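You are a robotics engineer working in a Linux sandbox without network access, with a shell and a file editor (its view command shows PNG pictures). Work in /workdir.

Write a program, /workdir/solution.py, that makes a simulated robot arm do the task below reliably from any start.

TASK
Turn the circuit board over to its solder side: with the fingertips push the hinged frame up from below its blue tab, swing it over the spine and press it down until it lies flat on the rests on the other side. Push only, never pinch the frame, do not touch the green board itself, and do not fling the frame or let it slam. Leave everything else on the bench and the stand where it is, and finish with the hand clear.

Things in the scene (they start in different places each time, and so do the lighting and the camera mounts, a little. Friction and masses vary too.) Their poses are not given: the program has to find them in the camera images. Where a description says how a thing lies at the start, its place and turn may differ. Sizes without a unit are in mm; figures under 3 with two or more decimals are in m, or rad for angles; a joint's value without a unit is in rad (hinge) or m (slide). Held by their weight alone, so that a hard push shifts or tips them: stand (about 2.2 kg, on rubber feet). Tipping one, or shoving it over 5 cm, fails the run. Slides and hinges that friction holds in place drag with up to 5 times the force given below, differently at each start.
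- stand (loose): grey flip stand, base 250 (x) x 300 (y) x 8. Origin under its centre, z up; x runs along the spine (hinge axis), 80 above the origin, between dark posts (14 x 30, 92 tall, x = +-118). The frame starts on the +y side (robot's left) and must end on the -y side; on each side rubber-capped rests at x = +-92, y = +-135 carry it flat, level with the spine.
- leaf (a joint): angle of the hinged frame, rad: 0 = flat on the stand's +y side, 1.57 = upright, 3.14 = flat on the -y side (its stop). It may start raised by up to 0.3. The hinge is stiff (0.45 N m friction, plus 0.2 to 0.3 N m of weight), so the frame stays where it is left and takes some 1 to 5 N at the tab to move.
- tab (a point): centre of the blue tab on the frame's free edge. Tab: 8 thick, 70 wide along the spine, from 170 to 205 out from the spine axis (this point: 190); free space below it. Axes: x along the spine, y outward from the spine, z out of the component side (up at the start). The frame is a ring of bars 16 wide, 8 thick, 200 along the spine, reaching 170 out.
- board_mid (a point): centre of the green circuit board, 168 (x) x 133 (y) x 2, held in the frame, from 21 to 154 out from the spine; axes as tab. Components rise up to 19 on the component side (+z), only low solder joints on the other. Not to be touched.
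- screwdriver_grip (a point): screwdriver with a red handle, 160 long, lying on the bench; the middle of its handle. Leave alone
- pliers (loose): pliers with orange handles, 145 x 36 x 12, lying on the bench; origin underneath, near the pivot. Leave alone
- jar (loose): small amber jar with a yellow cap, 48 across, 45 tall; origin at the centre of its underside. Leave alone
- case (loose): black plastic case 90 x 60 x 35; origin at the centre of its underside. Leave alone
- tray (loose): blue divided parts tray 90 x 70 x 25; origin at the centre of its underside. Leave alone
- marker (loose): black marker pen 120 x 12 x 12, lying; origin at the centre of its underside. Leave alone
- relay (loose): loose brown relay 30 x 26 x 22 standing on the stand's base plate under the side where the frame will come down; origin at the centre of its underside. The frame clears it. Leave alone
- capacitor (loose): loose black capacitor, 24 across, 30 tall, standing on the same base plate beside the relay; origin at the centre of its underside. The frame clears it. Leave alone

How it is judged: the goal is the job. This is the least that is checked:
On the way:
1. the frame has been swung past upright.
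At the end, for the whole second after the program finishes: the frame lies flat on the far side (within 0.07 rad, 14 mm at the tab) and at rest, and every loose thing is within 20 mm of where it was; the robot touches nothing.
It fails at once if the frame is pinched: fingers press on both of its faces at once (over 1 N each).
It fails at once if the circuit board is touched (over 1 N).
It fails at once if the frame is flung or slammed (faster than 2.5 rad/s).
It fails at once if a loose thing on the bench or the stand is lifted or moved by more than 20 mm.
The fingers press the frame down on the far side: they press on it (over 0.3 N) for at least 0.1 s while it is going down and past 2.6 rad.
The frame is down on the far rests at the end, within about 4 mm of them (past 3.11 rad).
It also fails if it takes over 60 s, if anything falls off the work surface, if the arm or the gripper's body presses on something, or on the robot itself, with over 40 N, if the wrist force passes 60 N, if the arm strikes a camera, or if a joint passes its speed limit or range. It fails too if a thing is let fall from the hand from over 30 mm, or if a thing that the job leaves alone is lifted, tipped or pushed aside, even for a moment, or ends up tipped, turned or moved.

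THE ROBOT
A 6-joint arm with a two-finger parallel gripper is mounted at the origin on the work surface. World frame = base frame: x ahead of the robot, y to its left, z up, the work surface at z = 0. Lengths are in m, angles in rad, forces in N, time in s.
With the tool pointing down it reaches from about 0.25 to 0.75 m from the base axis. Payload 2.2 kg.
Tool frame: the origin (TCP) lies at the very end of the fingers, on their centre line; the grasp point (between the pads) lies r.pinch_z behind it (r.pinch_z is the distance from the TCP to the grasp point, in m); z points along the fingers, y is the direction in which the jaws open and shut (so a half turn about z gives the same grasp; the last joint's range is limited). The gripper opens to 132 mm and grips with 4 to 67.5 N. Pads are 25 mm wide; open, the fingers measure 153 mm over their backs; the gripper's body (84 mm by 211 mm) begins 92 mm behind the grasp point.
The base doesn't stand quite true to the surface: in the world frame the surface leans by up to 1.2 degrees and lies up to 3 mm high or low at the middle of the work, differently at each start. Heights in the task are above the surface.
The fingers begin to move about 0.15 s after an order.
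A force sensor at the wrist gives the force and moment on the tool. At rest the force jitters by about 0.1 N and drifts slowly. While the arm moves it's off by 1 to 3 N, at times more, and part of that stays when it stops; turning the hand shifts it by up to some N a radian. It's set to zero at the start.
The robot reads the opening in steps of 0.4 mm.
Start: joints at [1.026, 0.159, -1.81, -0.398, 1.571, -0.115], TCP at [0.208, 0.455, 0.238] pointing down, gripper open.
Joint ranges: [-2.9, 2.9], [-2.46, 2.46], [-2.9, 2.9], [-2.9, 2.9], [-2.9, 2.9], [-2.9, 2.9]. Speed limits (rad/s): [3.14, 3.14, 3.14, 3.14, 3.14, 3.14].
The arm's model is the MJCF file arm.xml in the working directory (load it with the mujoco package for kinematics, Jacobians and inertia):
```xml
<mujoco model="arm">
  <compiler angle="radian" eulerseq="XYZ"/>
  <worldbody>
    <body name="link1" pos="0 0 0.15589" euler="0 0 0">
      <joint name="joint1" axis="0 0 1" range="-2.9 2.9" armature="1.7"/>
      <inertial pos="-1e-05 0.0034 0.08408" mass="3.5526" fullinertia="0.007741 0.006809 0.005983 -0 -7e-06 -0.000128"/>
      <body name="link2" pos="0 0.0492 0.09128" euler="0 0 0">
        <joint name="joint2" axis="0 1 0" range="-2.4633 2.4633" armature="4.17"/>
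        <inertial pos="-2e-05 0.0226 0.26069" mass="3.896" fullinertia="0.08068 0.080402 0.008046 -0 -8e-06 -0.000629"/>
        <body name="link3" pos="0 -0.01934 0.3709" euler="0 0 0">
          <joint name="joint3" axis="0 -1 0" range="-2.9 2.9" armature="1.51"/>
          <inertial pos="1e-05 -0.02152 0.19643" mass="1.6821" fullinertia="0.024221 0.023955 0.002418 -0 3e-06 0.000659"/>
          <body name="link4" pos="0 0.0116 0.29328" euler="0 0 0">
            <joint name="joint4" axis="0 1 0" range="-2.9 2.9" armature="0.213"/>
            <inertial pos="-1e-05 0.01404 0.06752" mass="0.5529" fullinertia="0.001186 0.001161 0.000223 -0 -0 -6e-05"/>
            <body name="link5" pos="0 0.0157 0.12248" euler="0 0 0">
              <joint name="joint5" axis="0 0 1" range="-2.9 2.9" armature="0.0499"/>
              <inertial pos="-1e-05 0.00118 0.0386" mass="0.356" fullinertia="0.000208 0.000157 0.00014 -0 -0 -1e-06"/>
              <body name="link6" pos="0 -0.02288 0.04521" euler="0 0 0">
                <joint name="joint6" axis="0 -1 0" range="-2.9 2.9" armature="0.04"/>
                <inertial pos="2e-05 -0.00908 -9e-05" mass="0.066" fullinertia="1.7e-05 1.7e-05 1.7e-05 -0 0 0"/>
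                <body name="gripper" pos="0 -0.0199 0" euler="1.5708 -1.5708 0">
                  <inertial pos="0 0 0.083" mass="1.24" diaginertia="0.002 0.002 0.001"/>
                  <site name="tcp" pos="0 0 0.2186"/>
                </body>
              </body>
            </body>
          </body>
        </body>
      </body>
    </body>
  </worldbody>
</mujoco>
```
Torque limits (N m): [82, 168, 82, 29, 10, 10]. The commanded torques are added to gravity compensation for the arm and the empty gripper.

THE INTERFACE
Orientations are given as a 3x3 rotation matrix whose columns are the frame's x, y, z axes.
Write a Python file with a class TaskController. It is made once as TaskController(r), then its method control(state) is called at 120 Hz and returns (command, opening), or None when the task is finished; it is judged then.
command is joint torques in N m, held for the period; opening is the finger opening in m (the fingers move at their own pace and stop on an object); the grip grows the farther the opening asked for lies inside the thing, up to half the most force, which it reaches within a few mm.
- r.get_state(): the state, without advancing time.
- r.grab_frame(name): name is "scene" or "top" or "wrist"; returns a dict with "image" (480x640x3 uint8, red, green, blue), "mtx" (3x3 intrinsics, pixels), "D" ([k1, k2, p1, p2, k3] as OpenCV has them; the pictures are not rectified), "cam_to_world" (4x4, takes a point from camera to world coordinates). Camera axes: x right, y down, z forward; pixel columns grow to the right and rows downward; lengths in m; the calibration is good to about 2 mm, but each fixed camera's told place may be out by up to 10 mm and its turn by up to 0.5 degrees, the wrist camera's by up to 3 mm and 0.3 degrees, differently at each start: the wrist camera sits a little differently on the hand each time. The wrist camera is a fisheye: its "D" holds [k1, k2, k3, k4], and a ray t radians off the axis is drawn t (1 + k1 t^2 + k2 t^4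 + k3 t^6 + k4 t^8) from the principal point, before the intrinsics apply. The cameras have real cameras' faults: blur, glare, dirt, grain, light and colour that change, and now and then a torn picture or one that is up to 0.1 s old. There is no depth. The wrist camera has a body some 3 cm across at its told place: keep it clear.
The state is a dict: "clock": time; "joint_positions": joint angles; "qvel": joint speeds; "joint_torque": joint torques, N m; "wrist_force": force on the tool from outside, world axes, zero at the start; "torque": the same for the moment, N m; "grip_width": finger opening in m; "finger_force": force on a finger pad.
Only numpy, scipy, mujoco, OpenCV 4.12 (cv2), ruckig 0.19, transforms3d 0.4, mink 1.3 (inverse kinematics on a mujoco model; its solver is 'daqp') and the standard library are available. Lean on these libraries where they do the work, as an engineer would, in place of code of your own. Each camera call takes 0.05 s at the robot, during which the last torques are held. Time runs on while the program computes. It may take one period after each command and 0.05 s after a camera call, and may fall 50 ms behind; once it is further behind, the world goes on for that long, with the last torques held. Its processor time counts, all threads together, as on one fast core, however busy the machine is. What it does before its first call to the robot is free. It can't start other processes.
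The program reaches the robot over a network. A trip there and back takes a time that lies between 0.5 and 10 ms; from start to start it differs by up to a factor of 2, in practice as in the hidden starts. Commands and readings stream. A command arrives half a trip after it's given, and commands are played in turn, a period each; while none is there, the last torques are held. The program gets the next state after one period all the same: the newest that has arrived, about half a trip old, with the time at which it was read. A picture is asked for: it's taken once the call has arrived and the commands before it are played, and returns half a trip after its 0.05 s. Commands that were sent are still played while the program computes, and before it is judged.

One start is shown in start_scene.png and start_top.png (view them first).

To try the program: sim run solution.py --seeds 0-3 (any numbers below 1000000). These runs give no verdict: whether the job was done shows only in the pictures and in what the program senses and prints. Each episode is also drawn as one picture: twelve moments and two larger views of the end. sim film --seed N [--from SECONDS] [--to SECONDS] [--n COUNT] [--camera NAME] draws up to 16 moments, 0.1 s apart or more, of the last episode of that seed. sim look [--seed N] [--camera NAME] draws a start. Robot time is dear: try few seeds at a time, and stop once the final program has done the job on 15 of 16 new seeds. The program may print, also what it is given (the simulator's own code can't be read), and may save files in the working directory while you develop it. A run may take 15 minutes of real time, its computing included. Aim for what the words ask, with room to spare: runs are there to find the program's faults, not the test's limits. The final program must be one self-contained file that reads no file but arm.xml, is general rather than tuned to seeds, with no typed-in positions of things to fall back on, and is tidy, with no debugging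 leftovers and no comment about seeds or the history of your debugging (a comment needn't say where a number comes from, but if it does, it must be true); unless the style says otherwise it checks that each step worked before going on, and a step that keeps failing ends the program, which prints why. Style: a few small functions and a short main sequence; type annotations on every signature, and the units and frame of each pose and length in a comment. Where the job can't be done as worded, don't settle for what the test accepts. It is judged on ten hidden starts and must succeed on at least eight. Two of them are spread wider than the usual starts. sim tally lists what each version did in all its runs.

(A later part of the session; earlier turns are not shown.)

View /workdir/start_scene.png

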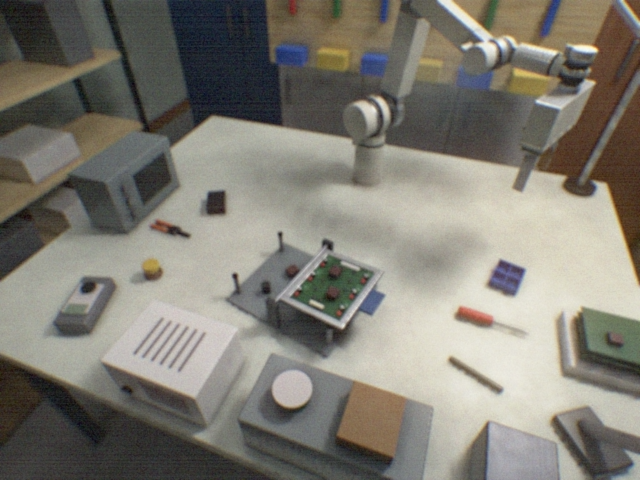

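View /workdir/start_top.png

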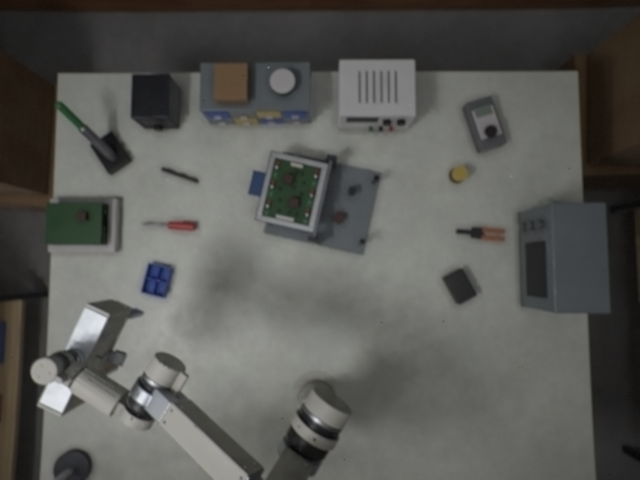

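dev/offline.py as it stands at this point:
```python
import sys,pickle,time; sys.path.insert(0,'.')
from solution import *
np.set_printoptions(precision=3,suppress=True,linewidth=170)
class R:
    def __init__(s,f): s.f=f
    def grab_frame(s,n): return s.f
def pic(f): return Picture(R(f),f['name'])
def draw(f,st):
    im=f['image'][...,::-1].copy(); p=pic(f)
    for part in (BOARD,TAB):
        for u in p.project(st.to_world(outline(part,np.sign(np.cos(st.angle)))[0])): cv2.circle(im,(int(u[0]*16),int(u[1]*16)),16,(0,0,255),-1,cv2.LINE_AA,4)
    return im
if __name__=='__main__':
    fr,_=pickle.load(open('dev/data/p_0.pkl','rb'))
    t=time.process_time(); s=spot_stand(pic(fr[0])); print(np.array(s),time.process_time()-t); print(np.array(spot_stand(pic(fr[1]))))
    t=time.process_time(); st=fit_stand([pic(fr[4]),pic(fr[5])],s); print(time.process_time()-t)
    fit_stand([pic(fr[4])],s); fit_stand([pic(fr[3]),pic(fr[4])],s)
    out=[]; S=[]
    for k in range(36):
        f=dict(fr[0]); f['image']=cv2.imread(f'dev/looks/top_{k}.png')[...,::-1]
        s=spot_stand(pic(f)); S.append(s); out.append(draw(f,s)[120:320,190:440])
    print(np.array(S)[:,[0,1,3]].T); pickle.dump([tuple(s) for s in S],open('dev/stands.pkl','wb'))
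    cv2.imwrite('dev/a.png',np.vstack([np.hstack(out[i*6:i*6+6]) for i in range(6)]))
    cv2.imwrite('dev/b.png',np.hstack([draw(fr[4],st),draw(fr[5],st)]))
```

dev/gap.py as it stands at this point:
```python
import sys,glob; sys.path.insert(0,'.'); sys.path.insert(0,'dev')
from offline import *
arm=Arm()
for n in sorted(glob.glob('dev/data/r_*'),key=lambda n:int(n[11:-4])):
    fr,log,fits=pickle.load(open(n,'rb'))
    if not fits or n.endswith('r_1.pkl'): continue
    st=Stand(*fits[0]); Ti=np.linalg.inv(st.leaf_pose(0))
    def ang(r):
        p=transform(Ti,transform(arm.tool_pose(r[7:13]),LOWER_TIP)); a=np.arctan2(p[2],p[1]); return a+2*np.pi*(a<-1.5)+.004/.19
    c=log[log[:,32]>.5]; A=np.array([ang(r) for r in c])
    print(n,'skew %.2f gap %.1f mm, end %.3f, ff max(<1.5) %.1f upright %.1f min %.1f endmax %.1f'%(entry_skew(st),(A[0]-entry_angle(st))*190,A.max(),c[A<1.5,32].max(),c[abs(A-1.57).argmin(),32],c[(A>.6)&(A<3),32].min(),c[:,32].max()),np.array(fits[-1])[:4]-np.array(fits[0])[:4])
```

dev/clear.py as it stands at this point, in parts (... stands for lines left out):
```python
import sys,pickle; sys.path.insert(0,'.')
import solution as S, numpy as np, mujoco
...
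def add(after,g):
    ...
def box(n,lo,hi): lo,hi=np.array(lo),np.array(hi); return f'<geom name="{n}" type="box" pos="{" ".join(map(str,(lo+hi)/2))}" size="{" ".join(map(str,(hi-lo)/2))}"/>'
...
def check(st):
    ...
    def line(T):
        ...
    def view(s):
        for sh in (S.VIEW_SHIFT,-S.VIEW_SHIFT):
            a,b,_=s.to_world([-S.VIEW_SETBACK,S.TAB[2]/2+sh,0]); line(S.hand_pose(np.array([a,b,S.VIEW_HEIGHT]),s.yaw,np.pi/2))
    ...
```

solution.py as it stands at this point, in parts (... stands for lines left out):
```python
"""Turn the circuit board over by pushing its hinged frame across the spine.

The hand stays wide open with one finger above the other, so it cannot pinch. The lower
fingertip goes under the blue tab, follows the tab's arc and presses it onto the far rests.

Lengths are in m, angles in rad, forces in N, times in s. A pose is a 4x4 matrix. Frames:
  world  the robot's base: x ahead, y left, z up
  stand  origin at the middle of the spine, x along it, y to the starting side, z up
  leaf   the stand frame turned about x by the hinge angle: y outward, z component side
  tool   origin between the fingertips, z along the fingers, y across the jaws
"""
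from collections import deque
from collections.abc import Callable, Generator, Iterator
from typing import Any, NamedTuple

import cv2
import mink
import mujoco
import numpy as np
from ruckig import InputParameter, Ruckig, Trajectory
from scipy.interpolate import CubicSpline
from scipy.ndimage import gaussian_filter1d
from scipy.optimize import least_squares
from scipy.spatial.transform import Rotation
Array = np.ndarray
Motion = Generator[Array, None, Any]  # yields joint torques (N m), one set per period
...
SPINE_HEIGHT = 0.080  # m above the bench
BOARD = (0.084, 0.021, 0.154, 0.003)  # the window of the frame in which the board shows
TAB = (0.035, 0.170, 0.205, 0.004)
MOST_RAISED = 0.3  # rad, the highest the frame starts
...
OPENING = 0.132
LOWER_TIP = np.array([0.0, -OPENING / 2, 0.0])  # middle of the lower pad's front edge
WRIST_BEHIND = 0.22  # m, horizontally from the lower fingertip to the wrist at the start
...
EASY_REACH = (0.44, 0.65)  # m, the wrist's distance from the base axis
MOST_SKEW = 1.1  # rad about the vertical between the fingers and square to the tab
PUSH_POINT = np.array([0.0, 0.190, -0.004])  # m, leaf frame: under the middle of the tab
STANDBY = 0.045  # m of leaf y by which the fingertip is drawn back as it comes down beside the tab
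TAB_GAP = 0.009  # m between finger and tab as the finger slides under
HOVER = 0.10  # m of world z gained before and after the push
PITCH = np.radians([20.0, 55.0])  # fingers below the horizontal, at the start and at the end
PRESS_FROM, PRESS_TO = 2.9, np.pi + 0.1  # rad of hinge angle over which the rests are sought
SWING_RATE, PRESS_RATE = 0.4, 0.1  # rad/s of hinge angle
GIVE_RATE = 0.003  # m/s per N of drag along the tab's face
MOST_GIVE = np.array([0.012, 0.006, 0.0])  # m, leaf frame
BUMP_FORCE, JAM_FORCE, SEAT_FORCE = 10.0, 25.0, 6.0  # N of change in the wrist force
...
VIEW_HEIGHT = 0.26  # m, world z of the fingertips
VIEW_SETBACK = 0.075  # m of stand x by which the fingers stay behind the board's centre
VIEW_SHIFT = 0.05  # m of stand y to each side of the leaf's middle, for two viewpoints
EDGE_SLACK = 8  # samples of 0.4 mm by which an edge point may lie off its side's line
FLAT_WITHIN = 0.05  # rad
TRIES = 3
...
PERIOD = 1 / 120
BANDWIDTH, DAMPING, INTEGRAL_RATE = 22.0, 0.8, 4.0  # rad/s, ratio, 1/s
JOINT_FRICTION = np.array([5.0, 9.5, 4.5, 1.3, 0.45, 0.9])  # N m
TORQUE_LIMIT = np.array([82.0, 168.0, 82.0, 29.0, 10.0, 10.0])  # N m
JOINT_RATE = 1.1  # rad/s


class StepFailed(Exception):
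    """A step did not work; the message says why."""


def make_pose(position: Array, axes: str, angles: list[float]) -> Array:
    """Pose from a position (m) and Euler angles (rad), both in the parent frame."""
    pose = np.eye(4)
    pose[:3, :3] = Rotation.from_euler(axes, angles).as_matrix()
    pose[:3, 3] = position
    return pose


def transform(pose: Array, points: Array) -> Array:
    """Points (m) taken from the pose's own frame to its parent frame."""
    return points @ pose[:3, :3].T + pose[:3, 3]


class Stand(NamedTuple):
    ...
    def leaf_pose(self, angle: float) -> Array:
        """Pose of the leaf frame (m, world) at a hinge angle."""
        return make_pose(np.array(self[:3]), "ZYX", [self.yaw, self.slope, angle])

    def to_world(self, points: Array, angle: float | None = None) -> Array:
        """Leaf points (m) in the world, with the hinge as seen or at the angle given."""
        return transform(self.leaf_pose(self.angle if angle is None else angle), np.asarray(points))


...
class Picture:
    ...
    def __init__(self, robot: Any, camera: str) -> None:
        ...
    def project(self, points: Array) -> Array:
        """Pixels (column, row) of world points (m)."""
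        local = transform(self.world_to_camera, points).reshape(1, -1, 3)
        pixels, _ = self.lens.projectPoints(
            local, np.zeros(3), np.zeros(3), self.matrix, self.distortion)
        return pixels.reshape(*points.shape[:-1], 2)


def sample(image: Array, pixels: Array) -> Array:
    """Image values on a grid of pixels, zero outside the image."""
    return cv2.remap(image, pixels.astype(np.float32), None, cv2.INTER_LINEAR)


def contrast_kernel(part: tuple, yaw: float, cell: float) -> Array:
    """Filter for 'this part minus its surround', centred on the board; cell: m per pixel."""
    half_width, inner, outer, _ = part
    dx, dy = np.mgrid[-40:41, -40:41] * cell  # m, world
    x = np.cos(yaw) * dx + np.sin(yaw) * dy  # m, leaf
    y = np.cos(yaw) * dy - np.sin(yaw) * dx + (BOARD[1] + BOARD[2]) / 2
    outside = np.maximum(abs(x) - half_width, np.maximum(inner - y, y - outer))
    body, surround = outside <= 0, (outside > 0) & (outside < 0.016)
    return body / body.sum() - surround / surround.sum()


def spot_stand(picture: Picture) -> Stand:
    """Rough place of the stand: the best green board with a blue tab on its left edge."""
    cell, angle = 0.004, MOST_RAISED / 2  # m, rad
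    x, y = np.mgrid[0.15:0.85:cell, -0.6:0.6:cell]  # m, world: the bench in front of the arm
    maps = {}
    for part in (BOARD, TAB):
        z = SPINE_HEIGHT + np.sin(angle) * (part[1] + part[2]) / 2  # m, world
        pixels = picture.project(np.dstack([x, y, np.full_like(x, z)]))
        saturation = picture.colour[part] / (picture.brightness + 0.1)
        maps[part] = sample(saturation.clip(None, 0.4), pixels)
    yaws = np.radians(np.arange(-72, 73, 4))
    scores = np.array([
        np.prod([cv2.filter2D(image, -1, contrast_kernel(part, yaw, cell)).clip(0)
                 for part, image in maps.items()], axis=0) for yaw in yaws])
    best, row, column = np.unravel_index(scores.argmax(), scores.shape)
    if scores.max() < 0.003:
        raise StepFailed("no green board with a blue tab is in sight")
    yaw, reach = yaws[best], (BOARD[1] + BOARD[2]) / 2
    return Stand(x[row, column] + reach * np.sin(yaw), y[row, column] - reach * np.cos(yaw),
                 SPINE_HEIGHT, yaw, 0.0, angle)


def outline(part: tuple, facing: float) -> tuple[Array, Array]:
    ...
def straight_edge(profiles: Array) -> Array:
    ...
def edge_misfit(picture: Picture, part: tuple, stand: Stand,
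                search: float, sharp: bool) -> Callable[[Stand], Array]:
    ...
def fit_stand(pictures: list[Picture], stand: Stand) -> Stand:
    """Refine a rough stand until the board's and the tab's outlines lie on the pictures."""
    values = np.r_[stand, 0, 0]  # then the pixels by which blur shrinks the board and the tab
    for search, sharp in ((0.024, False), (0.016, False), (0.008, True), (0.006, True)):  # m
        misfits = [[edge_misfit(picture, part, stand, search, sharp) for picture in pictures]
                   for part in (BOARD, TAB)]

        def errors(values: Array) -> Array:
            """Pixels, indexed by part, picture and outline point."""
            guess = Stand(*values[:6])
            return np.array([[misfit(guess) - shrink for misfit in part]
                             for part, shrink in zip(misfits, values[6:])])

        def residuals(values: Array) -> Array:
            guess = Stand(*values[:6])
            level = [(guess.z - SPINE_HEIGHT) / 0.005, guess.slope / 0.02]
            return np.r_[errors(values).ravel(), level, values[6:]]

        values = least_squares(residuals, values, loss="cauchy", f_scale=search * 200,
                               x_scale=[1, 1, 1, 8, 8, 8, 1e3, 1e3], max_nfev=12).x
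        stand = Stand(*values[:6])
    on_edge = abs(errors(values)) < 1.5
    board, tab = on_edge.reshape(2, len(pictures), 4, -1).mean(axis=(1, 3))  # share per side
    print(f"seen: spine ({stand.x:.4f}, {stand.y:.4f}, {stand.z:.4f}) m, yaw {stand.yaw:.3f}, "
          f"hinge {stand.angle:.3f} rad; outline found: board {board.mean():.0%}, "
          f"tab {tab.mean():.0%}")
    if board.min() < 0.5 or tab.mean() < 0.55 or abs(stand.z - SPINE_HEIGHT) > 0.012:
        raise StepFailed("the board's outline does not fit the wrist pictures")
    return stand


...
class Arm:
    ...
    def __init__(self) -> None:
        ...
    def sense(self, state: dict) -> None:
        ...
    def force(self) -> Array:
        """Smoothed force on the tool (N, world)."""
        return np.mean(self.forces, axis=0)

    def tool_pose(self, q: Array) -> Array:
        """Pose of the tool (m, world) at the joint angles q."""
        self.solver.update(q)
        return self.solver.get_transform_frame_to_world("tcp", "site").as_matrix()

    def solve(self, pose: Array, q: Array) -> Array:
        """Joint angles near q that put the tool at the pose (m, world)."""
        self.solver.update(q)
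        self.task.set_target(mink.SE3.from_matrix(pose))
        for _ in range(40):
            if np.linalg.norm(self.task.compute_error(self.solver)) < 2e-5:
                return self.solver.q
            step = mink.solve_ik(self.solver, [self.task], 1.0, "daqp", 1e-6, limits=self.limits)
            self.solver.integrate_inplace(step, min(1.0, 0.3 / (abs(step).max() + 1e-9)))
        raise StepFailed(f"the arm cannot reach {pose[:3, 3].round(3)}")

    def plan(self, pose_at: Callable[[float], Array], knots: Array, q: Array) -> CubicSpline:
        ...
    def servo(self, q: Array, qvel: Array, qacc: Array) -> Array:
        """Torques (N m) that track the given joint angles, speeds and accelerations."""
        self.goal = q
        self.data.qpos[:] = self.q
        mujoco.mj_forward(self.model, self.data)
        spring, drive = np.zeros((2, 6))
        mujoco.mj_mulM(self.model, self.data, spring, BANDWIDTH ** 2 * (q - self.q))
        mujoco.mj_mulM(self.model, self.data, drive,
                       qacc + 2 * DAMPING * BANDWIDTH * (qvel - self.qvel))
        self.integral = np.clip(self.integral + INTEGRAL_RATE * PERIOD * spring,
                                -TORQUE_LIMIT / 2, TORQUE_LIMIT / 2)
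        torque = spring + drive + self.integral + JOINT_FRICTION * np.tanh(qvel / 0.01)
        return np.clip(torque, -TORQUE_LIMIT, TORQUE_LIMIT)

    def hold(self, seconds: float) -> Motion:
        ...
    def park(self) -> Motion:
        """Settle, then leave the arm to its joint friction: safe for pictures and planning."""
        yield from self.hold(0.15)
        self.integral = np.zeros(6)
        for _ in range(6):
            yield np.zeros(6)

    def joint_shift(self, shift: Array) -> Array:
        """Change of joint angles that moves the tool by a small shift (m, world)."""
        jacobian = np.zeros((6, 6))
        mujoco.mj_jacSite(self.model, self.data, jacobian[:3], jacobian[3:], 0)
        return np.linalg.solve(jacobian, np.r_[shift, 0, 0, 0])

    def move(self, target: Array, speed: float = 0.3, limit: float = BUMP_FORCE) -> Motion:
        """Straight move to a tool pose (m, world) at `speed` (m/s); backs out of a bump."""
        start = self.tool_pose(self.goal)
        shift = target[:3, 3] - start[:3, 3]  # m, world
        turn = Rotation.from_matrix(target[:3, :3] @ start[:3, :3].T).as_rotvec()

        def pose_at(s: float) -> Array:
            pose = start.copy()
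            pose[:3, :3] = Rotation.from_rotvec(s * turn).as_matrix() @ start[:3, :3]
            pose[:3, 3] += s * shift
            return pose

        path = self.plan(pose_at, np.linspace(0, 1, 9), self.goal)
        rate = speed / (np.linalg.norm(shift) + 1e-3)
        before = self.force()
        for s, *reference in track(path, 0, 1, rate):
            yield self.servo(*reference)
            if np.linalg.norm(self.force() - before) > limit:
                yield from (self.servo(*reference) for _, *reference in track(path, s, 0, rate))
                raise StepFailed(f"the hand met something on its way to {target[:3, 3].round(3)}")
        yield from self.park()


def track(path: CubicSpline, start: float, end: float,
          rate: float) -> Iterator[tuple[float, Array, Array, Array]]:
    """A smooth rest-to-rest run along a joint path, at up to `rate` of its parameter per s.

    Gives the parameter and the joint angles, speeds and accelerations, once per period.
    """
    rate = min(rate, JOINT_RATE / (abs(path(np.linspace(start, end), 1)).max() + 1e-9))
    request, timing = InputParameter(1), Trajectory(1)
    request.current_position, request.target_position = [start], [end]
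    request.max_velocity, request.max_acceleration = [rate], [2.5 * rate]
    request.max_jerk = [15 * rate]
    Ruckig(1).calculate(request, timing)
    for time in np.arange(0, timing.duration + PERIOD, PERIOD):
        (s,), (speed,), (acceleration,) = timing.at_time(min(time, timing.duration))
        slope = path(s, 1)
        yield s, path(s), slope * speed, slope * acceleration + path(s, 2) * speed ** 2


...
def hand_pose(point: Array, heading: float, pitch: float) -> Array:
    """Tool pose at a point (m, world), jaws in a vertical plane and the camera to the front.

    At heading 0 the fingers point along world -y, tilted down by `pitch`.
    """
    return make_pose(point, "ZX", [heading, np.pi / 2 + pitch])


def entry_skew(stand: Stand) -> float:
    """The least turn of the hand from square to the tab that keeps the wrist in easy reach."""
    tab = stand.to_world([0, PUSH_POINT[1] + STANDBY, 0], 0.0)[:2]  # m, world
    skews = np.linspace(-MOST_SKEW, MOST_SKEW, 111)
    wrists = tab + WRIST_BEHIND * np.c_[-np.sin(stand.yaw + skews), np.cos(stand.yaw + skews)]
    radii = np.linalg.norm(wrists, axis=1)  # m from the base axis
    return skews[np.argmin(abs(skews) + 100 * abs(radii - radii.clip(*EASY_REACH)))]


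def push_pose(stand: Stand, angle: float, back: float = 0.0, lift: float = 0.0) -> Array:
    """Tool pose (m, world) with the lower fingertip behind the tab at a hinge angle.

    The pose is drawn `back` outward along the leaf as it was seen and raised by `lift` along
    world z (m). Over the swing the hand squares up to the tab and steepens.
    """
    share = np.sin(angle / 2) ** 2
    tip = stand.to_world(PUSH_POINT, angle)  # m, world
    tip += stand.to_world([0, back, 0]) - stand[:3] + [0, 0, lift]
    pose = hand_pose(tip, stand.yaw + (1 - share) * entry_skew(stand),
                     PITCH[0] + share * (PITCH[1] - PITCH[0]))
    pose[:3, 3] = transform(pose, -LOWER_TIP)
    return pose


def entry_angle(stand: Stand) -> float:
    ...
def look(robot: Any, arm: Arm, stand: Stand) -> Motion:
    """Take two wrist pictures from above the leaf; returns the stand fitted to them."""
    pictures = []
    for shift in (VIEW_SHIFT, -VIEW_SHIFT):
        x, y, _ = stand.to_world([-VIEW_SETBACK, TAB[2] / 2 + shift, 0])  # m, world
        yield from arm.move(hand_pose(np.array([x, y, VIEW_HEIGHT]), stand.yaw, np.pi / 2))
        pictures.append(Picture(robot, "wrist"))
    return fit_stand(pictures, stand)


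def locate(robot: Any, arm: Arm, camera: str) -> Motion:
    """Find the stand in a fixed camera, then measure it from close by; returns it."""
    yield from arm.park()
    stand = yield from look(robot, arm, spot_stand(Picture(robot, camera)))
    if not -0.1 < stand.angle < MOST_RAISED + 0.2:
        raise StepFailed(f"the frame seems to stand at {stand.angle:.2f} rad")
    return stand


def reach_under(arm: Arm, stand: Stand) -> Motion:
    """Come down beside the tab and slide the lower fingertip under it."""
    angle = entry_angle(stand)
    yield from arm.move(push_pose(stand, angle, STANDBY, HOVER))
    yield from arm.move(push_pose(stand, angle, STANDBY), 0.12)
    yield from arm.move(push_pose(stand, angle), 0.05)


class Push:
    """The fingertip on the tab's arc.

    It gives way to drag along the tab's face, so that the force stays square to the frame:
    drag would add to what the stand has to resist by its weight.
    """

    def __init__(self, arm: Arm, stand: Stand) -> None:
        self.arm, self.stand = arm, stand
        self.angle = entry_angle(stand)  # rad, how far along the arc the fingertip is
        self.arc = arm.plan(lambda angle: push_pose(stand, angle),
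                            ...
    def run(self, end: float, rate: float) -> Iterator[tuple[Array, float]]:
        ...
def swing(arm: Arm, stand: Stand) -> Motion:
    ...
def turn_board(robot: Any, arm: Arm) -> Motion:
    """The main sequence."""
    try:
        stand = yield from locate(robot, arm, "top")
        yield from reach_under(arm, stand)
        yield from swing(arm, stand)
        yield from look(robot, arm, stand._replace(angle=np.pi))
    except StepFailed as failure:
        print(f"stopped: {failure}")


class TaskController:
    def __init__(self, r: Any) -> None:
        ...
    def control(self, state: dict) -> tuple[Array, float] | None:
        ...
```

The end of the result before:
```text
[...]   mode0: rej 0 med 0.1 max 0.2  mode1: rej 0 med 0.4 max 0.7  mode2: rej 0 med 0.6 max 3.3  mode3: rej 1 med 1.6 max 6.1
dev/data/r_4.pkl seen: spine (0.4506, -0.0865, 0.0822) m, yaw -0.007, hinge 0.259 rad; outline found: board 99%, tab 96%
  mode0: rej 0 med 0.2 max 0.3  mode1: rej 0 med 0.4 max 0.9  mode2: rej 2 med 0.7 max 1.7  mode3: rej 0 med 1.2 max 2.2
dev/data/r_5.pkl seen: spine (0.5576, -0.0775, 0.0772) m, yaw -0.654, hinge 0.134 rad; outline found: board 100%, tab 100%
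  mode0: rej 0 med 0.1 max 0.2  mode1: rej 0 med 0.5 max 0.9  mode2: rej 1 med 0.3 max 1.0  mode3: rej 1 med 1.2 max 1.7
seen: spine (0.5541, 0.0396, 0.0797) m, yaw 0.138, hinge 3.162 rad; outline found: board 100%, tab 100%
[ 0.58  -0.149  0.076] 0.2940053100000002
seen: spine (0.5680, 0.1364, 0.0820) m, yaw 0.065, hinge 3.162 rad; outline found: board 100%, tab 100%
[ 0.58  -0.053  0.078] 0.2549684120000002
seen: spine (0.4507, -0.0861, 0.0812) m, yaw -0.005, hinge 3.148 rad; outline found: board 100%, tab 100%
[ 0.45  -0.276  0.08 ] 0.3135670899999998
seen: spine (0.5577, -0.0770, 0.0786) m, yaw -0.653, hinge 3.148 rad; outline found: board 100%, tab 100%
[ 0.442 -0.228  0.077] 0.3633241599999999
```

```bash
cd /workdir; python - <<'E'
import sys; sys.path.insert(0,'.'); sys.path.insert(0,'dev')
from offline import *
arm=Arm()
fr,log=pickle.load(open('dev/data/p_0.pkl','rb'))
for f in fr:
    if f['name']=='wrist':
        T=np.linalg.inv(arm.tool_pose(f['q']))@f['cam_to_world']; print(T[:3,3]*1000,Rotation.from_matrix(T[:3,:3]).as_rotvec()*1000)
for k in (1,3,4,5):
    fr,log,fits=pickle.load(open(f'dev/data/r_{k}.pkl','rb')); W=[f for f in fr if f['name']=='wrist']; print(k,W[0]['mtx'][[0,1,0,1],[0,1,2,2]])
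    for f in W:
        Ts=[np.linalg.inv(arm.tool_pose(r[7:13]))@f['cam_to_world'] for r in log[np.r_[np.where(np.diff(log[:,0])>.04)[0],-1]]]
        T=min(Ts,key=lambda T:np.linalg.norm(T[:3,3]-[.075,-.024,-.198])); print(T[:3,3]*1000,Rotation.from_matrix(T[:3,:3]).as_rotvec()*1000)
E
```

```text
[  75.053  -23.887 -197.735] [-187.153 -186.586 1563.304]
[  75.053  -23.887 -197.739] [-187.147 -186.579 1563.304]
[  75.054  -23.888 -197.74 ] [-187.151 -186.576 1563.299]
[  75.052  -23.889 -197.739] [-187.151 -186.577 1563.301]
1 [419.3 419.  319.5 239.5]
[  75.054  -23.891 -197.738] [-187.149 -186.577 1563.301]
[  75.054  -23.891 -197.738] [-187.148 -186.578 1563.302]
[  75.054  -23.89  -197.733] [-187.154 -186.589 1563.301]
[  75.054  -23.89  -197.74 ] [-187.149 -186.572 1563.301]
3 [419.3 419.  319.5 239.5]
[  75.053  -23.891 -197.736] [-187.152 -186.581 1563.3  ]
[  75.055  -23.888 -197.732] [-187.157 -186.581 1563.306]
[  75.053  -23.891 -197.735] [-187.15  -186.584 1563.301]
[  75.053  -23.894 -197.738] [-187.147 -186.577 1563.299]
4 [419.3 419.  319.5 239.5]
[  75.053  -23.891 -197.739] [-187.146 -186.575 1563.3  ]
[  75.054  -23.891 -197.738] [-187.147 -186.578 1563.299]
[  75.054  -23.89  -197.743] [-187.147 -186.565 1563.301]
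[  75.054  -23.887 -197.739] [-187.15  -186.575 1563.306]
5 [419.3 419.  319.5 239.5]
[  75.051  -23.89  -197.735] [-187.155 -186.58  1563.298]
[  75.053  -23.888 -197.737] [-187.149 -186.577 1563.304]
[  75.051  -23.89  -197.737] [-187.146 -186.58  1563.301]
[  75.054  -23.888 -197.738] [-187.147 -186.577 1563.305]
```

```bash
cd /workdir; cat > solution.py <<'E'
"""Turn the circuit board over by pushing its hinged frame across the spine.

The hand stays wide open with one finger above the other, so it cannot pinch. The lower
fingertip goes under the blue tab, follows the tab's arc and presses it onto the far rests.

Lengths are in m, angles in rad, forces in N, times in s. A pose is a 4x4 matrix. Frames:
  world  the robot's base: x ahead, y left, z up
  leaf   on the hinged frame: origin mid-spine, x along it, y outward, z the component side
  tool   origin between the fingertips, z along the fingers, y across the jaws
"""
from collections import deque
from collections.abc import Callable, Generator, Iterator
from functools import partial
from typing import Any, NamedTuple

import cv2
import mink
import mujoco
import numpy as np
from ruckig import InputParameter, Ruckig, Trajectory
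from scipy.interpolate import CubicSpline
from scipy.ndimage import gaussian_filter1d
from scipy.optimize import least_squares
from scipy.spatial.transform import Rotation

Array = np.ndarray
Motion = Generator[Array, None, Any]  # yields joint torques (N m), one set per period


class Part(NamedTuple):
    """A rectangle in the leaf frame (m): x within +-half_width, y from inner to outer."""
    half_width: float
    inner: float
    outer: float
    face: float  # its outline shows at z = +-face, whichever side is up

    @property
    def middle(self) -> float:
        return (self.inner + self.outer) / 2  # m, leaf y


# The stand.
BOARD = Part(0.084, 0.021, 0.154, 0.003)
TAB = Part(0.035, 0.170, 0.205, 0.004)
SPINE_HEIGHT = 0.080  # m above the bench
MOST_RAISED = 0.3  # rad, the highest the frame starts

# The hand.
OPENING = 0.132  # m
LOWER_TIP = np.array([0.0, -OPENING / 2, 0.0])  # m, tool frame: front edge of the lower pad
WRIST_BEHIND = 0.22  # m, horizontally from that edge to the wrist as it goes under the tab
EASY_REACH = (0.44, 0.65)  # m, the wrist's distance from the base axis

# The push.
PUSH_POINT = np.array([0.0, 0.190, -TAB.face])  # m, leaf frame: where the fingertip bears
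STANDBY = 0.045  # m of leaf y: the fingertip comes down this far out from the push point
HOVER = 0.10  # m of world z above the standby point and above the finished frame
TAB_GAP = 0.009  # m of leaf z between finger and tab as the finger slides under
PITCH = np.radians([20.0, 55.0])  # fingers below the horizontal, at the start and at the end
MOST_SKEW = 1.1  # rad about world z between the fingers and square to the tab
FIRST_LIFT = 0.12  # rad by which the frame is raised before the contact is checked
PRESS_FROM, PRESS_TO = 2.95, np.pi + 0.08  # rad of hinge angle in which the rests are sought
SWING_RATE, PRESS_RATE = 0.4, 0.07  # rad/s of hinge angle
GIVE_RATE = 0.003  # m/s per N of drag along the tab's face
MOST_GIVE = np.array([0.012, 0.006, 0.0])  # m, leaf frame
BUMP_FORCE, JAM_FORCE, SEAT_FORCE = 10.0, 25.0, 6.0  # N of change in the wrist force
TOUCH_FORCE = 0.4  # N on a finger pad

# Looking and checking.
VIEW_HEIGHT = 0.26  # m, world z of the fingertips
VIEW_SETBACK = 0.075  # m of leaf x by which the fingers stay behind the board's centre
VIEW_SHIFTS = (0.05, 0.075, 0.1)  # m of leaf y to either side of the leaf's middle, per attempt
SPOTTERS = ("top", "scene", "wrist")  # the camera for the rough search, per attempt
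EDGE_STEP, EDGE_SLACK = 0.0004, 0.003  # m in the leaf's plane: sampling, scatter about a side
FLAT_WITHIN = 0.05  # rad, allows for the bench's lean and the camera's error
LAST_RETRY = 44.0  # s, an attempt begun later might not end in time

# The servo.
PERIOD = 1 / 120  # s
BANDWIDTH, DAMPING, INTEGRAL_RATE = 22.0, 0.8, 4.0  # rad/s, ratio, 1/s
JOINT_FRICTION = np.array([5.0, 9.5, 4.5, 1.3, 0.45, 0.9])  # N m
TORQUE_LIMIT = np.array([82.0, 168.0, 82.0, 29.0, 10.0, 10.0])  # N m
JOINT_RATE = 1.1  # rad/s


class StepFailed(Exception):
    """A step did not work; the message says why."""


def make_pose(position: Array, axes: str, angles: list[float]) -> Array:
    """Pose from a position (m) and Euler angles (rad), both in the parent frame."""
    pose = np.eye(4)
    pose[:3, :3] = Rotation.from_euler(axes, angles).as_matrix()
    pose[:3, 3] = position
    return pose


def transform(pose: Array, points: Array) -> Array:
    """Points (m) taken from the pose's own frame to its parent frame."""
    return points @ pose[:3, :3].T + pose[:3, 3]


class Stand(NamedTuple):
    """Middle of the spine (m, world), its yaw and slope, and the hinge angle as seen (rad)."""
    x: float
    y: float
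    z: float
    yaw: float
    slope: float
    angle: float

    def leaf_pose(self, angle: float) -> Array:
        """Pose of the leaf frame (m, world) at a hinge angle."""
        return make_pose(np.array(self[:3]), "ZYX", [self.yaw, self.slope, angle])

    def to_world(self, points: Array | list[float], angle: float | None = None) -> Array:
        """Leaf points (m) in the world, with the hinge as seen or at the angle given."""
        return transform(self.leaf_pose(self.angle if angle is None else angle), np.array(points))


# ---------------------------------------------------------------- seeing

class Picture:
    """A calibrated picture, reduced to maps of the board's green and the tab's blue."""

    def __init__(self, robot: Any, camera: str) -> None:
        frame = robot.grab_frame(camera)
        self.lens = cv2.fisheye if camera == "wrist" else cv2
        self.matrix, self.distortion = np.array(frame["mtx"]), np.array(frame["D"], float)
        self.world_to_camera = np.linalg.inv(frame["cam_to_world"])  # m, world's pose in camera
        image = cv2.GaussianBlur(frame["image"].astype(np.float32), (0, 0), 1.0)
        image /= np.median(image[::8, ::8], axis=(0, 1)) + 1  # most of the view is grey
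        red, green, blue = cv2.split(image)
        self.brightness = (red + green + blue) / 3
        self.colour = {BOARD: (green - (red + blue) / 2).clip(0),
                       TAB: (blue - (red + green) / 2).clip(0)}
        # The green fades into shadow short of the frame, whose bright rim is the sharper edge.
        self.sharp = {BOARD: 2 * self.colour[BOARD] - self.brightness, TAB: self.colour[TAB]}

    def project(self, points: Array) -> Array:
        """Pixels (column, row) of world points (m)."""
        local = transform(self.world_to_camera, points).reshape(1, -1, 3)  # m, camera frame
        pixels, _ = self.lens.projectPoints(
            local, np.zeros(3), np.zeros(3), self.matrix, self.distortion)
        return pixels.reshape(*points.shape[:-1], 2)


def sample(image: Array, pixels: Array) -> Array:
    """Image values on a grid of pixels, zero outside the image."""
    return cv2.remap(image, pixels.astype(np.float32), None, cv2.INTER_LINEAR)


def contrast_kernel(part: Part, yaw: float, cell: float) -> Array:
    """Filter for 'this part minus its surround', centred on the board; cell: m per pixel."""
    dx, dy = np.mgrid[-40:41, -40:41] * cell  # m, world
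    x = np.cos(yaw) * dx + np.sin(yaw) * dy  # m, leaf
    y = np.cos(yaw) * dy - np.sin(yaw) * dx + BOARD.middle  # m, leaf
    outside = np.maximum(abs(x) - part.half_width, np.maximum(part.inner - y, y - part.outer))
    body, surround = outside <= 0, (outside > 0) & (outside < 4 * cell)
    return body / body.sum() - surround / surround.sum()


def spot_stand(picture: Picture) -> Stand:
    """Rough place of the stand: the best green board with a blue tab on its left edge."""
    cell, angle = 0.004, MOST_RAISED / 2  # m, rad
    x, y = np.mgrid[0.15:0.85:cell, -0.6:0.6:cell]  # m, world: the bench in front of the arm
    maps = {}
    for part in (BOARD, TAB):
        z = np.full_like(x, SPINE_HEIGHT + np.sin(angle) * part.middle)  # m, world
        saturation = picture.colour[part] / (picture.brightness + 0.1)
        maps[part] = sample(saturation.clip(None, 0.4), picture.project(np.dstack([x, y, z])))
    yaws = np.radians(np.arange(-72, 73, 4))
    scores = np.array([
        np.prod([cv2.filter2D(image, -1, contrast_kernel(part, yaw, cell)).clip(0)
                 for part, image in maps.items()], axis=0) for yaw in yaws])
    if scores.max() < 0.003:
        raise StepFailed("no green board with a blue tab is in sight")
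    best, row, column = np.unravel_index(scores.argmax(), scores.shape)
    yaw = yaws[best]
    return Stand(x[row, column] + BOARD.middle * np.sin(yaw),
                 y[row, column] - BOARD.middle * np.cos(yaw), SPINE_HEIGHT, yaw, 0.0, angle)


def outline(part: Part, facing: float) -> tuple[Array, Array]:
    """Points (m) along the four sides of one face of a part and their normals, leaf frame."""
    corners = np.array([[-part.half_width, part.inner], [part.half_width, part.inner],
                        [part.half_width, part.outer], [-part.half_width, part.outer]])
    points = np.vstack([np.linspace(corners[k - 1], corners[k], 16)[2:-2] for k in range(4)])
    normals = np.repeat([[-1.0, 0, 0], [0, -1, 0], [1, 0, 0], [0, 1, 0]], len(points) // 4, axis=0)
    return np.c_[points, np.full(len(points), part.face * facing)], normals


def straight_edge(profiles: Array) -> Array:
    """Index in each of a side's outward profiles of the line where the colour finally ends."""
    outermost = np.maximum.accumulate(profiles[:, ::-1], axis=1)[:, ::-1]
    fall = np.sqrt(-gaussian_filter1d(outermost, 2, axis=1, order=1).clip(None, 0))
    count, length = fall.shape
    leans = np.linspace(-0.15, 0.15, 15)[:, None] * np.linspace(-length, length, count)
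    lines = (np.arange(length)[:, None, None] + leans).reshape(-1, count)
    lines = lines.round().astype(int).clip(0, length - 1)
    line = lines[fall[np.arange(count), lines].sum(axis=1).argmax()]
    near = abs(np.arange(length) - line[:, None]) <= EDGE_SLACK / EDGE_STEP
    return np.where(near, fall, -1).argmax(axis=1)


def edge_misfit(picture: Picture, part: Part, stand: Stand,
                search: float, sharp: bool) -> Callable[[Stand], Array]:
    """Find a part's edges within `search` (m, leaf's plane) of where the stand puts them.

    Returns the function that gives any stand's misfit to those edges, in pixels.
    """
    points, normals = outline(part, np.sign(np.cos(stand.angle)))
    offsets = np.arange(-search, search, EDGE_STEP)  # m, outward in the leaf's plane
    lines = picture.project(stand.to_world(points[:, None] + offsets[:, None] * normals[:, None]))
    profiles = sample((picture.sharp if sharp else picture.colour)[part], lines)
    found = np.concatenate([straight_edge(side) for side in np.split(profiles, 4)])
    edges = lines[np.arange(len(lines)), found]
    across = lines[:, -1] - lines[:, 0]
    across /= np.linalg.norm(across, axis=1, keepdims=True)

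    def misfit(guess: Stand) -> Array:
        return ((picture.project(guess.to_world(points)) - edges) * across).sum(axis=1)

    return misfit


def fit_stand(pictures: list[Picture], stand: Stand) -> Stand:
    """Refine a rough stand until the board's and the tab's outlines lie on the pictures."""
    def errors(values: Array) -> Array:
        """Pixels, indexed by part, picture and outline point."""
        return np.array([[misfit(Stand(*values[:6])) - shrink for misfit in of_part]
                         for of_part, shrink in zip(misfits, values[6:])])

    def residuals(values: Array) -> Array:
        guess = Stand(*values[:6])
        level = [(guess.z - SPINE_HEIGHT) / 0.005, guess.slope / 0.02]
        return np.r_[errors(values).ravel(), level, values[6:]]

    values = np.r_[stand, 0, 0]  # the last two: pixels by which blur shrinks board and tab
    for search, sharp in ((0.024, False), (0.016, False), (0.008, True), (0.006, True)):  # m
        misfits = [[edge_misfit(picture, part, stand, search, sharp) for picture in pictures]
                   for part in (BOARD, TAB)]
        values = least_squares(residuals, values, loss="cauchy", f_scale=search * 200,
                               x_scale=[1, 1, 1, 8, 8, 8, 1e3, 1e3], max_nfev=12).x
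        stand = Stand(*values[:6])
    on_edge = abs(errors(values)) < 1.5
    board, tab = on_edge.reshape(2, len(pictures), 4, -1).mean(axis=(1, 3))  # share per side
    print(f"seen: spine ({stand.x:.4f}, {stand.y:.4f}, {stand.z:.4f}) m, yaw {stand.yaw:.3f}, "
          f"hinge {stand.angle:.3f} rad; outline: board {board.mean():.0%}, tab {tab.mean():.0%}")
    if board.min() < 0.5 or tab.mean() < 0.55 or abs(stand.z - SPINE_HEIGHT) > 0.014:
        raise StepFailed("the frame's outline does not fit the wrist pictures")
    return stand


# ---------------------------------------------------------------- moving

def track(path: CubicSpline, start: float, end: float,
          rate: float) -> Iterator[tuple[float, Array, Array, Array]]:
    """A smooth rest-to-rest run along a joint path, at up to `rate` of its parameter per s.

    Gives the parameter and the joint angles, speeds and accelerations, once per period.
    """
    rate = min(rate, JOINT_RATE / (abs(path(np.linspace(start, end), 1)).max() + 1e-9))
    request, timing = InputParameter(1), Trajectory(1)
    request.current_position, request.target_position = [start], [end]
    request.max_velocity, request.max_acceleration = [rate], [2.5 * rate]
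    request.max_jerk = [15 * rate]
    Ruckig(1).calculate(request, timing)
    for time in np.arange(0, timing.duration + PERIOD, PERIOD):
        (s,), (speed,), (acceleration,) = timing.at_time(min(time, timing.duration))
        slope = path(s, 1)
        yield s, path(s), slope * speed, slope * acceleration + path(s, 2) * speed ** 2


class Arm:
    """The arm's readings, kinematics and joint servo."""

    def __init__(self) -> None:
        self.model = mujoco.MjModel.from_xml_path("arm.xml")
        self.data = mujoco.MjData(self.model)
        self.solver = mink.Configuration(self.model)
        self.task = mink.FrameTask("tcp", "site", position_cost=1.0, orientation_cost=0.3)
        self.limits = [mink.ConfigurationLimit(self.model, min_distance_from_limits=0.1)]
        self.q, self.qvel, self.integral = np.zeros((3, 6))  # rad, rad/s, N m
        self.goal: Array | None = None  # rad, the joint angles last asked for
        self.forces: deque[Array] = deque(maxlen=5)  # N, world
        self.touching = False
        self.clock = 0.0  # s

    def sense(self, state: dict) -> None:
        self.q, self.qvel = np.array(state["joint_positions"]), np.array(state["qvel"])
        self.forces.append(np.array(state["wrist_force"]))
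        self.touching = state["finger_force"] > TOUCH_FORCE
        self.clock = state["clock"]
        if self.goal is None:
            self.goal = self.q

    def force(self) -> Array:
        """Smoothed force on the tool (N, world)."""
        return np.mean(self.forces, axis=0)

    def tool_pose(self, q: Array) -> Array:
        """Pose of the tool (m, world) at the joint angles q."""
        self.solver.update(q)
        return self.solver.get_transform_frame_to_world("tcp", "site").as_matrix()

    def solve(self, pose: Array, q: Array) -> Array:
        """Joint angles near q that put the tool at the pose (m, world)."""
        self.solver.update(q)
        self.task.set_target(mink.SE3.from_matrix(pose))
        for _ in range(40):
            if np.linalg.norm(self.task.compute_error(self.solver)) < 2e-5:
                return self.solver.q
            step = mink.solve_ik(self.solver, [self.task], 1.0, "daqp", 1e-6, limits=self.limits)
            self.solver.integrate_inplace(step, min(1.0, 0.3 / (abs(step).max() + 1e-9)))
        raise StepFailed(f"the arm cannot reach {pose[:3, 3].round(3)}")

    def plan(self, pose_at: Callable[[float], Array], knots: Array) -> CubicSpline:
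        """Joint path from here through the tool poses (m, world) at the knots."""
        q = self.goal
        return CubicSpline(knots, [q := self.solve(pose_at(knot), q) for knot in knots])

    def joint_shift(self, shift: Array) -> Array:
        """Change of joint angles that moves the tool by a small shift (m, world)."""
        jacobian = np.zeros((6, 6))
        mujoco.mj_jacSite(self.model, self.data, jacobian[:3], jacobian[3:], 0)
        return np.linalg.solve(jacobian, np.r_[shift, 0, 0, 0])

    def servo(self, q: Array, qvel: Array, qacc: Array) -> Array:
        """Torques (N m) that track the given joint angles, speeds and accelerations."""
        self.goal = q
        self.data.qpos[:] = self.q
        mujoco.mj_forward(self.model, self.data)
        spring, drive = np.zeros((2, 6))
        mujoco.mj_mulM(self.model, self.data, spring, BANDWIDTH ** 2 * (q - self.q))
        mujoco.mj_mulM(self.model, self.data, drive,
                       qacc + 2 * DAMPING * BANDWIDTH * (qvel - self.qvel))
        self.integral = np.clip(self.integral + INTEGRAL_RATE * PERIOD * spring,
                                -TORQUE_LIMIT / 2, TORQUE_LIMIT / 2)
        torque = spring + drive + self.integral + JOINT_FRICTION * np.tanh(qvel / 0.01)
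        return np.clip(torque, -TORQUE_LIMIT, TORQUE_LIMIT)

    def hold(self, seconds: float) -> Motion:
        for _ in range(round(seconds / PERIOD)):
            yield self.servo(self.goal, np.zeros(6), np.zeros(6))

    def park(self) -> Motion:
        """Settle, then leave the arm to its joint friction: safe for pictures and planning."""
        yield from self.hold(0.15)
        self.integral = np.zeros(6)
        for _ in range(6):
            yield np.zeros(6)

    def move(self, target: Array, speed: float = 0.3) -> Motion:
        """Straight move to a tool pose (m, world) at `speed` (m/s); backs out of a bump."""
        start = self.tool_pose(self.goal)  # m, world
        shift = target[:3, 3] - start[:3, 3]  # m, world
        turn = Rotation.from_matrix(target[:3, :3] @ start[:3, :3].T).as_rotvec()

        def pose_at(s: float) -> Array:
            pose = start.copy()  # m, world
            pose[:3, :3] = Rotation.from_rotvec(s * turn).as_matrix() @ start[:3, :3]
            pose[:3, 3] += s * shift
            return pose

        path = self.plan(pose_at, np.linspace(0, 1, 9))
        rate = speed / (np.linalg.norm(shift) + 0.01)
        before = self.force()
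        for s, *reference in track(path, 0, 1, rate):
            yield self.servo(*reference)
            if np.linalg.norm(self.force() - before) > BUMP_FORCE:
                yield from (self.servo(*back) for _, *back in track(path, s, 0, rate))
                yield from self.park()
                raise StepFailed(f"the hand met something on its way to {target[:3, 3].round(3)}")
        yield from self.park()


# ---------------------------------------------------------------- the push

def hand_pose(point: Array, heading: float, pitch: float) -> Array:
    """Tool pose at a point (m, world), jaws in a vertical plane and the camera to the front.

    At heading 0 the fingers point along world -y, tilted down by `pitch`.
    """
    return make_pose(point, "ZX", [heading, np.pi / 2 + pitch])


def entry_skew(stand: Stand) -> float:
    """The least turn of the hand from square to the tab that keeps the wrist in easy reach."""
    tip = stand.to_world(PUSH_POINT + [0, STANDBY, 0], 0.0)[:2]  # m, world
    skews = np.linspace(-MOST_SKEW, MOST_SKEW, 111)
    wrists = tip + WRIST_BEHIND * np.c_[-np.sin(stand.yaw + skews), np.cos(stand.yaw + skews)]
    radii = np.linalg.norm(wrists, axis=1)  # m from the base axis
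    return skews[np.argmin(abs(skews) + 100 * abs(radii - radii.clip(*EASY_REACH)))]


def entry_angle(stand: Stand) -> float:
    """The angle on the push's arc at which the sloping finger clears the tab's corner."""
    skew = abs(entry_skew(stand))
    overlap = (TAB.outer - PUSH_POINT[1]) * np.cos(skew) + TAB.half_width * np.sin(skew)  # m
    return stand.angle - (overlap * np.tan(PITCH[0]) + TAB_GAP) / PUSH_POINT[1]


def push_pose(stand: Stand, angle: float, back: float = 0.0, lift: float = 0.0) -> Array:
    """Tool pose (m, world) with the lower fingertip behind the tab at a hinge angle.

    The pose is drawn `back` outward along the leaf as it was seen and raised by `lift` along
    world z (m). Over the swing the hand squares up to the tab and steepens.
    """
    share = np.sin(angle / 2) ** 2
    outward = stand.leaf_pose(stand.angle)[:3, 1]
    tip = stand.to_world(PUSH_POINT, angle) + back * outward + [0, 0, lift]  # m, world
    pose = hand_pose(tip, stand.yaw + (1 - share) * entry_skew(stand),
                     PITCH[0] + share * (PITCH[1] - PITCH[0]))
    pose[:3, 3] = transform(pose, -LOWER_TIP)
    return pose


class Push:
    """The fingertip on the tab's arc.

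    It gives way to drag along the tab's face, so that the force stays square to the frame:
    drag would add to what the stand has to resist by its weight.
    """

    def __init__(self, arm: Arm, stand: Stand, angle: float) -> None:
        self.arm, self.stand = arm, stand
        self.angle = angle  # rad, where on the arc the fingertip is
        self.arc = arm.plan(partial(push_pose, stand), np.linspace(angle, PRESS_TO, 24))
        self.unloaded = arm.force()  # N, world
        self.give = np.zeros(3)  # m, leaf frame

    def load(self) -> Array:
        """The frame's force on the finger (N, leaf frame); pushing makes z negative."""
        return (self.arm.force() - self.unloaded) @ self.stand.leaf_pose(self.angle)[:3, :3]

    def run(self, end: float, rate: float) -> Motion:
        """Go along the arc to a hinge angle at `rate` (rad/s)."""
        for self.angle, q, qvel, qacc in track(self.arc, self.angle, end, rate):
            self.give = np.clip(self.give + GIVE_RATE * PERIOD * self.load(), -MOST_GIVE, MOST_GIVE)
            shift = self.stand.leaf_pose(self.angle)[:3, :3] @ self.give  # m, world
            yield self.arm.servo(q + self.arm.joint_shift(shift), qvel, qacc)

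    def carry(self, end: float) -> Motion:
        """Push the frame on to a hinge angle; eases off if it jams."""
        start = self.angle
        for torque in self.run(end, SWING_RATE):
            yield torque
            if np.linalg.norm(self.load()) > JAM_FORCE:
                yield from self.run(max(start, self.angle - FIRST_LIFT), SWING_RATE)
                raise StepFailed(f"the frame jammed near {self.angle:.2f} rad")

    def press(self) -> Motion:
        """Creep on until the rests push back, and keep doing so with the hand at rest."""
        pushes = []  # N
        for torque in self.run(PRESS_TO, PRESS_RATE):
            yield torque
            pushes.append(-self.load()[2])
            if pushes[-1] > np.median(pushes) + SEAT_FORCE:
                break
        yield from self.arm.hold(0.2)
        extra = -self.load()[2] - np.median(pushes)  # N
        print(f"pressed to {self.angle:.3f} rad: {extra:.1f} N on the rests")
        yield from self.run(PRESS_FROM, SWING_RATE / 2)
        if extra < SEAT_FORCE / 2:
            raise StepFailed("the far rests were not felt")


# ---------------------------------------------------------------- the steps

def look(robot: Any, arm: Arm, stand: Stand, attempt: int) -> Motion:
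    """Take two wrist pictures from above the leaf; returns the stand fitted to them."""
    pictures = []
    for shift in (VIEW_SHIFTS[attempt], -VIEW_SHIFTS[attempt]):  # m, leaf y
        x, y, _ = stand.to_world([-VIEW_SETBACK, TAB.outer / 2 + shift, 0])  # m, world
        yield from arm.move(hand_pose(np.array([x, y, VIEW_HEIGHT]), stand.yaw, np.pi / 2))
        pictures.append(Picture(robot, "wrist"))
    return fit_stand(pictures, stand)


def take_tab(robot: Any, arm: Arm, attempt: int) -> Motion:
    """Find the stand, slide the fingertip under the tab and raise it; returns the Push."""
    yield from arm.park()
    stand = yield from look(robot, arm, spot_stand(Picture(robot, SPOTTERS[attempt])), attempt)
    if not -0.1 < stand.angle < 2 * MOST_RAISED:
        raise StepFailed(f"the frame seems to stand at {stand.angle:.2f} rad")
    angle = entry_angle(stand)
    trail = []  # tool poses reached so far: m, world
    try:
        for back, lift, speed in ((STANDBY, HOVER, 0.3), (STANDBY, 0, 0.12), (0, 0, 0.05)):
            pose = push_pose(stand, angle, back, lift)  # m, world
            yield from arm.move(pose, speed)
            trail.append(pose)
        push = Push(arm, stand, angle)
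        yield from push.carry(stand.angle + FIRST_LIFT)
        if not arm.touching:
            raise StepFailed("the fingertip did not meet the tab")
    except StepFailed:
        for pose in reversed(trail):
            yield from arm.move(pose, 0.1)
        raise
    return push


def swing_over(arm: Arm, push: Push) -> Motion:
    """Carry the frame over the spine to just above the far rests."""
    try:
        yield from push.carry(np.pi / 2)
        if not arm.touching:
            raise StepFailed("the fingertip lost the tab on the way up")
        yield from push.carry(PRESS_FROM)
    except StepFailed:
        yield from arm.park()
        left = push.stand._replace(angle=push.angle)
        yield from arm.move(push_pose(left, push.angle, back=STANDBY), 0.05)
        raise


def seat_frame(robot: Any, arm: Arm, push: Push, attempt: int) -> Motion:
    """Press the frame onto the far rests, lift the hand clear and see that it lies flat."""
    above = push_pose(push.stand, PRESS_FROM, lift=HOVER)  # m, world
    if attempt > 0:
        yield from arm.move(above)
        yield from arm.move(push_pose(push.stand, PRESS_FROM), 0.05)
        push = Push(arm, push.stand, PRESS_FROM)
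    try:
        yield from push.press()
    except StepFailed:
        yield from arm.move(above, 0.15)
        raise
    yield from arm.move(above, 0.15)
    seen = yield from look(robot, arm, push.stand._replace(angle=np.pi), attempt)
    if seen.angle < np.pi - FLAT_WITHIN:
        raise StepFailed(f"the frame still stands at {seen.angle:.2f} rad")


def retry(arm: Arm, step: Callable[[int], Motion]) -> Motion:
    """Run a step, which is told the attempt's number, until it works or keeps failing."""
    for attempt in range(len(SPOTTERS)):
        try:
            return (yield from step(attempt))
        except StepFailed as failure:
            if attempt == len(SPOTTERS) - 1 or arm.clock > LAST_RETRY:
                raise
            print(f"trying again: {failure}")


def turn_board(robot: Any, arm: Arm) -> Motion:
    """The main sequence."""
    try:
        push = yield from retry(arm, partial(take_tab, robot, arm))
        yield from swing_over(arm, push)
        yield from retry(arm, partial(seat_frame, robot, arm, push))
        print("done: the board lies solder side up")
    except StepFailed as failure:
        print(f"stopped: {failure}")


class TaskController:
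    """Feeds each state to the arm and advances the main sequence by one period."""

    def __init__(self, r: Any) -> None:
        self.arm = Arm()
        self.job = turn_board(r, self.arm)

    def control(self, state: dict) -> tuple[Array, float] | None:
        self.arm.sense(state)
        torque = next(self.job, None)
        return None if torque is None else (torque, OPENING)
E
sed -i 's/S.TAB\[2\]/S.TAB.outer/; s/S.VIEW_SHIFT,-S.VIEW_SHIFT/S.VIEW_SHIFTS[0],-S.VIEW_SHIFTS[0]/' dev/clear.py; python dev/clear.py | tail -9
cat solution.py dev/hook.py > dev/try.py; sim run dev/try.py --seeds 5; sim run dev/try.py --seeds 8; sim run dev/try.py --seeds 12;  sim run dev/try.py --seeds 15; python dev/gap.py
```

```text
48 [ 0.62  0.18  0.08 -0.65  0.    0.  ] the arm cannot reach [0.664 0.298 0.242]
49 [ 0.62  0.18  0.08 -0.3   0.    0.  ] {('body', 'pcb'): 22} elbow -0.85
51 [0.62 0.18 0.08 0.45 0.   0.  ] {('fup', 'psu'): 24} elbow -1.29
[-0.919 -0.54  -2.348 -1.963  0.349 -1.251] [ 1.122  1.325 -0.609  1.069  1.571  1.203]
{('body', 'cab'): 0.031, ('body', 'pcb'): 0.022, ('body', 'pcbt'): 0.029, ('body', 'ironb'): 0.05, ('body', 'table'): 0.052, ('body', 'frame'): 0.026, ('body', 'board'): 0.042, ('body', 'tab'): 0.057, ('body', 'rests'): 0.055, ('cam', 'cab'): 0.025, ('cam', 'pcb'): 0.042, ('flo', 'cab'): 0.028, ('flo', 'psu'): 0.045, ('flo', 'table'): 0.044, ('flo', 'frame'): 0.021, ('flo', 'board'): 0.031, ('flo', 'tab'): 0.008, ('flo', 'rests'): 0.034, ('fup', 'cab'): 0.033, ('fup', 'psu'): 0.024, ('l4', 'table'): 0.051, ('j4', 'table'): 0.041, ('l3', 'table'): 0.049}
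seed 5: ran (29.92 s, 0.22 s of it while the program computed)
  peaks (forces smoothed over 0.04 s; joint_speed as a share of its limit): {'wrist_N': 12.1, 'joint_speed': 0.33}
  printed:
    seen: spine (0.5219, -0.0767, 0.0736) m, yaw -0.019, hinge 0.090 rad; outline: board 100%, tab 100%
    pressed to 3.109 rad: 7.2 N on the rests
    seen: spine (0.5228, -0.0762, 0.0756) m, yaw -0.018, hinge 3.171 rad; outline: board 100%, tab 100%
    done: the board lies solder side up
    dev/data/r_6.pkl
seed 5 drawn, picture: /workdir/pics/film_7_5.png
1 run
seed 8: ran (29.31 s, 0.06 s of it while the program computed)
  peaks (forces smoothed over 0.04 s; joint_speed as a share of its limit): {'wrist_N': 14.94, 'joint_speed': 0.35}
  printed:
    seen: spine (0.5826, 0.1845, 0.0760) m, yaw 0.068, hinge 0.081 rad; outline: board 100%, tab 100%
    pressed to 3.101 rad: 8.5 N on the rests
    seen: spine (0.5833, 0.1850, 0.0773) m, yaw 0.069, hinge 3.147 rad; outline: board 100%, tab 97%
    done: the board lies solder side up
    dev/data/r_7.pkl
seed 8 drawn, picture: /workdir/pics/film_8_8.png
1 run
seed 12: ran (28.4 s, 0.19 s of it while the program computed)
  peaks (forces smoothed over 0.04 s; joint_speed as a share of its limit): {'wrist_N': 12.36, 'joint_speed': 0.34}
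  printed:
    seen: spine (0.4532, 0.1318, 0.0768) m, yaw 0.272, hinge 0.173 rad; outline: board 100%, tab 99%
    pressed to 3.088 rad: 7.1 N on the rests
    seen: spine (0.4533, 0.1323, 0.0798) m, yaw 0.275, hinge 3.143 rad; outline: board 97%, tab 100%
    done: the board lies solder side up
    dev/data/r_8.pkl
seed 12 drawn, picture: /workdir/pics/film_9_12.png
1 run
seed 15: ran (28.37 s, 0.28 s of it while the program computed)
  peaks (forces smoothed over 0.04 s; joint_speed as a share of its limit): {'wrist_N': 13.44, 'joint_speed': 0.32}
  printed:
    seen: spine (0.5482, 0.1406, 0.0796) m, yaw -0.477, hinge 0.261 rad; outline: board 99%, tab 94%
    pressed to 3.127 rad: 9.6 N on the rests
    seen: spine (0.5488, 0.1410, 0.0804) m, yaw -0.476, hinge 3.173 rad; outline: board 100%, tab 97%
    done: the board lies solder side up
    dev/data/r_9.pkl
seed 15 drawn, picture: /workdir/pics/film_10_15.png
1 run
dev/data/r_3.pkl skew 0.78 gap 15.8 mm, end 3.116, ff max(<1.5) 3.3 upright 2.8 min 1.8 endmax 7.2 [-0.001 -0.001  0.001  0.004]
dev/data/r_4.pkl skew 0.00 gap 11.8 mm, end 3.108, ff max(<1.5) 3.5 upright 2.7 min 1.7 endmax 9.6 [ 0.002  0.    -0.003 -0.01 ]
dev/data/r_5.pkl skew 1.10 gap 18.4 mm, end 3.068, ff max(<1.5) 3.4 upright 2.8 min 2.0 endmax 7.9 [ 0.     0.    -0.001  0.002]
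dev/data/r_6.pkl skew 0.02 gap 15.4 mm, end 3.106, ff max(<1.5) 3.3 upright 2.5 min 1.0 endmax 6.0 [0.001 0.    0.002 0.001]
dev/data/r_7.pkl skew 0.98 gap 14.6 mm, end 3.098, ff max(<1.5) 3.5 upright 2.7 min 1.9 endmax 6.8 [0.001 0.001 0.001 0.001]
dev/data/r_8.pkl skew 0.06 gap 11.0 mm, end 3.086, ff max(<1.5) 3.1 upright 2.6 min 1.3 endmax 6.5 [0.    0.001 0.003 0.004]
dev/data/r_9.pkl skew 1.10 gap 16.3 mm, end 3.125, ff max(<1.5) 2.9 upright 2.2 min 1.4 endmax 7.0 [0.001 0.    0.001 0.001]
```

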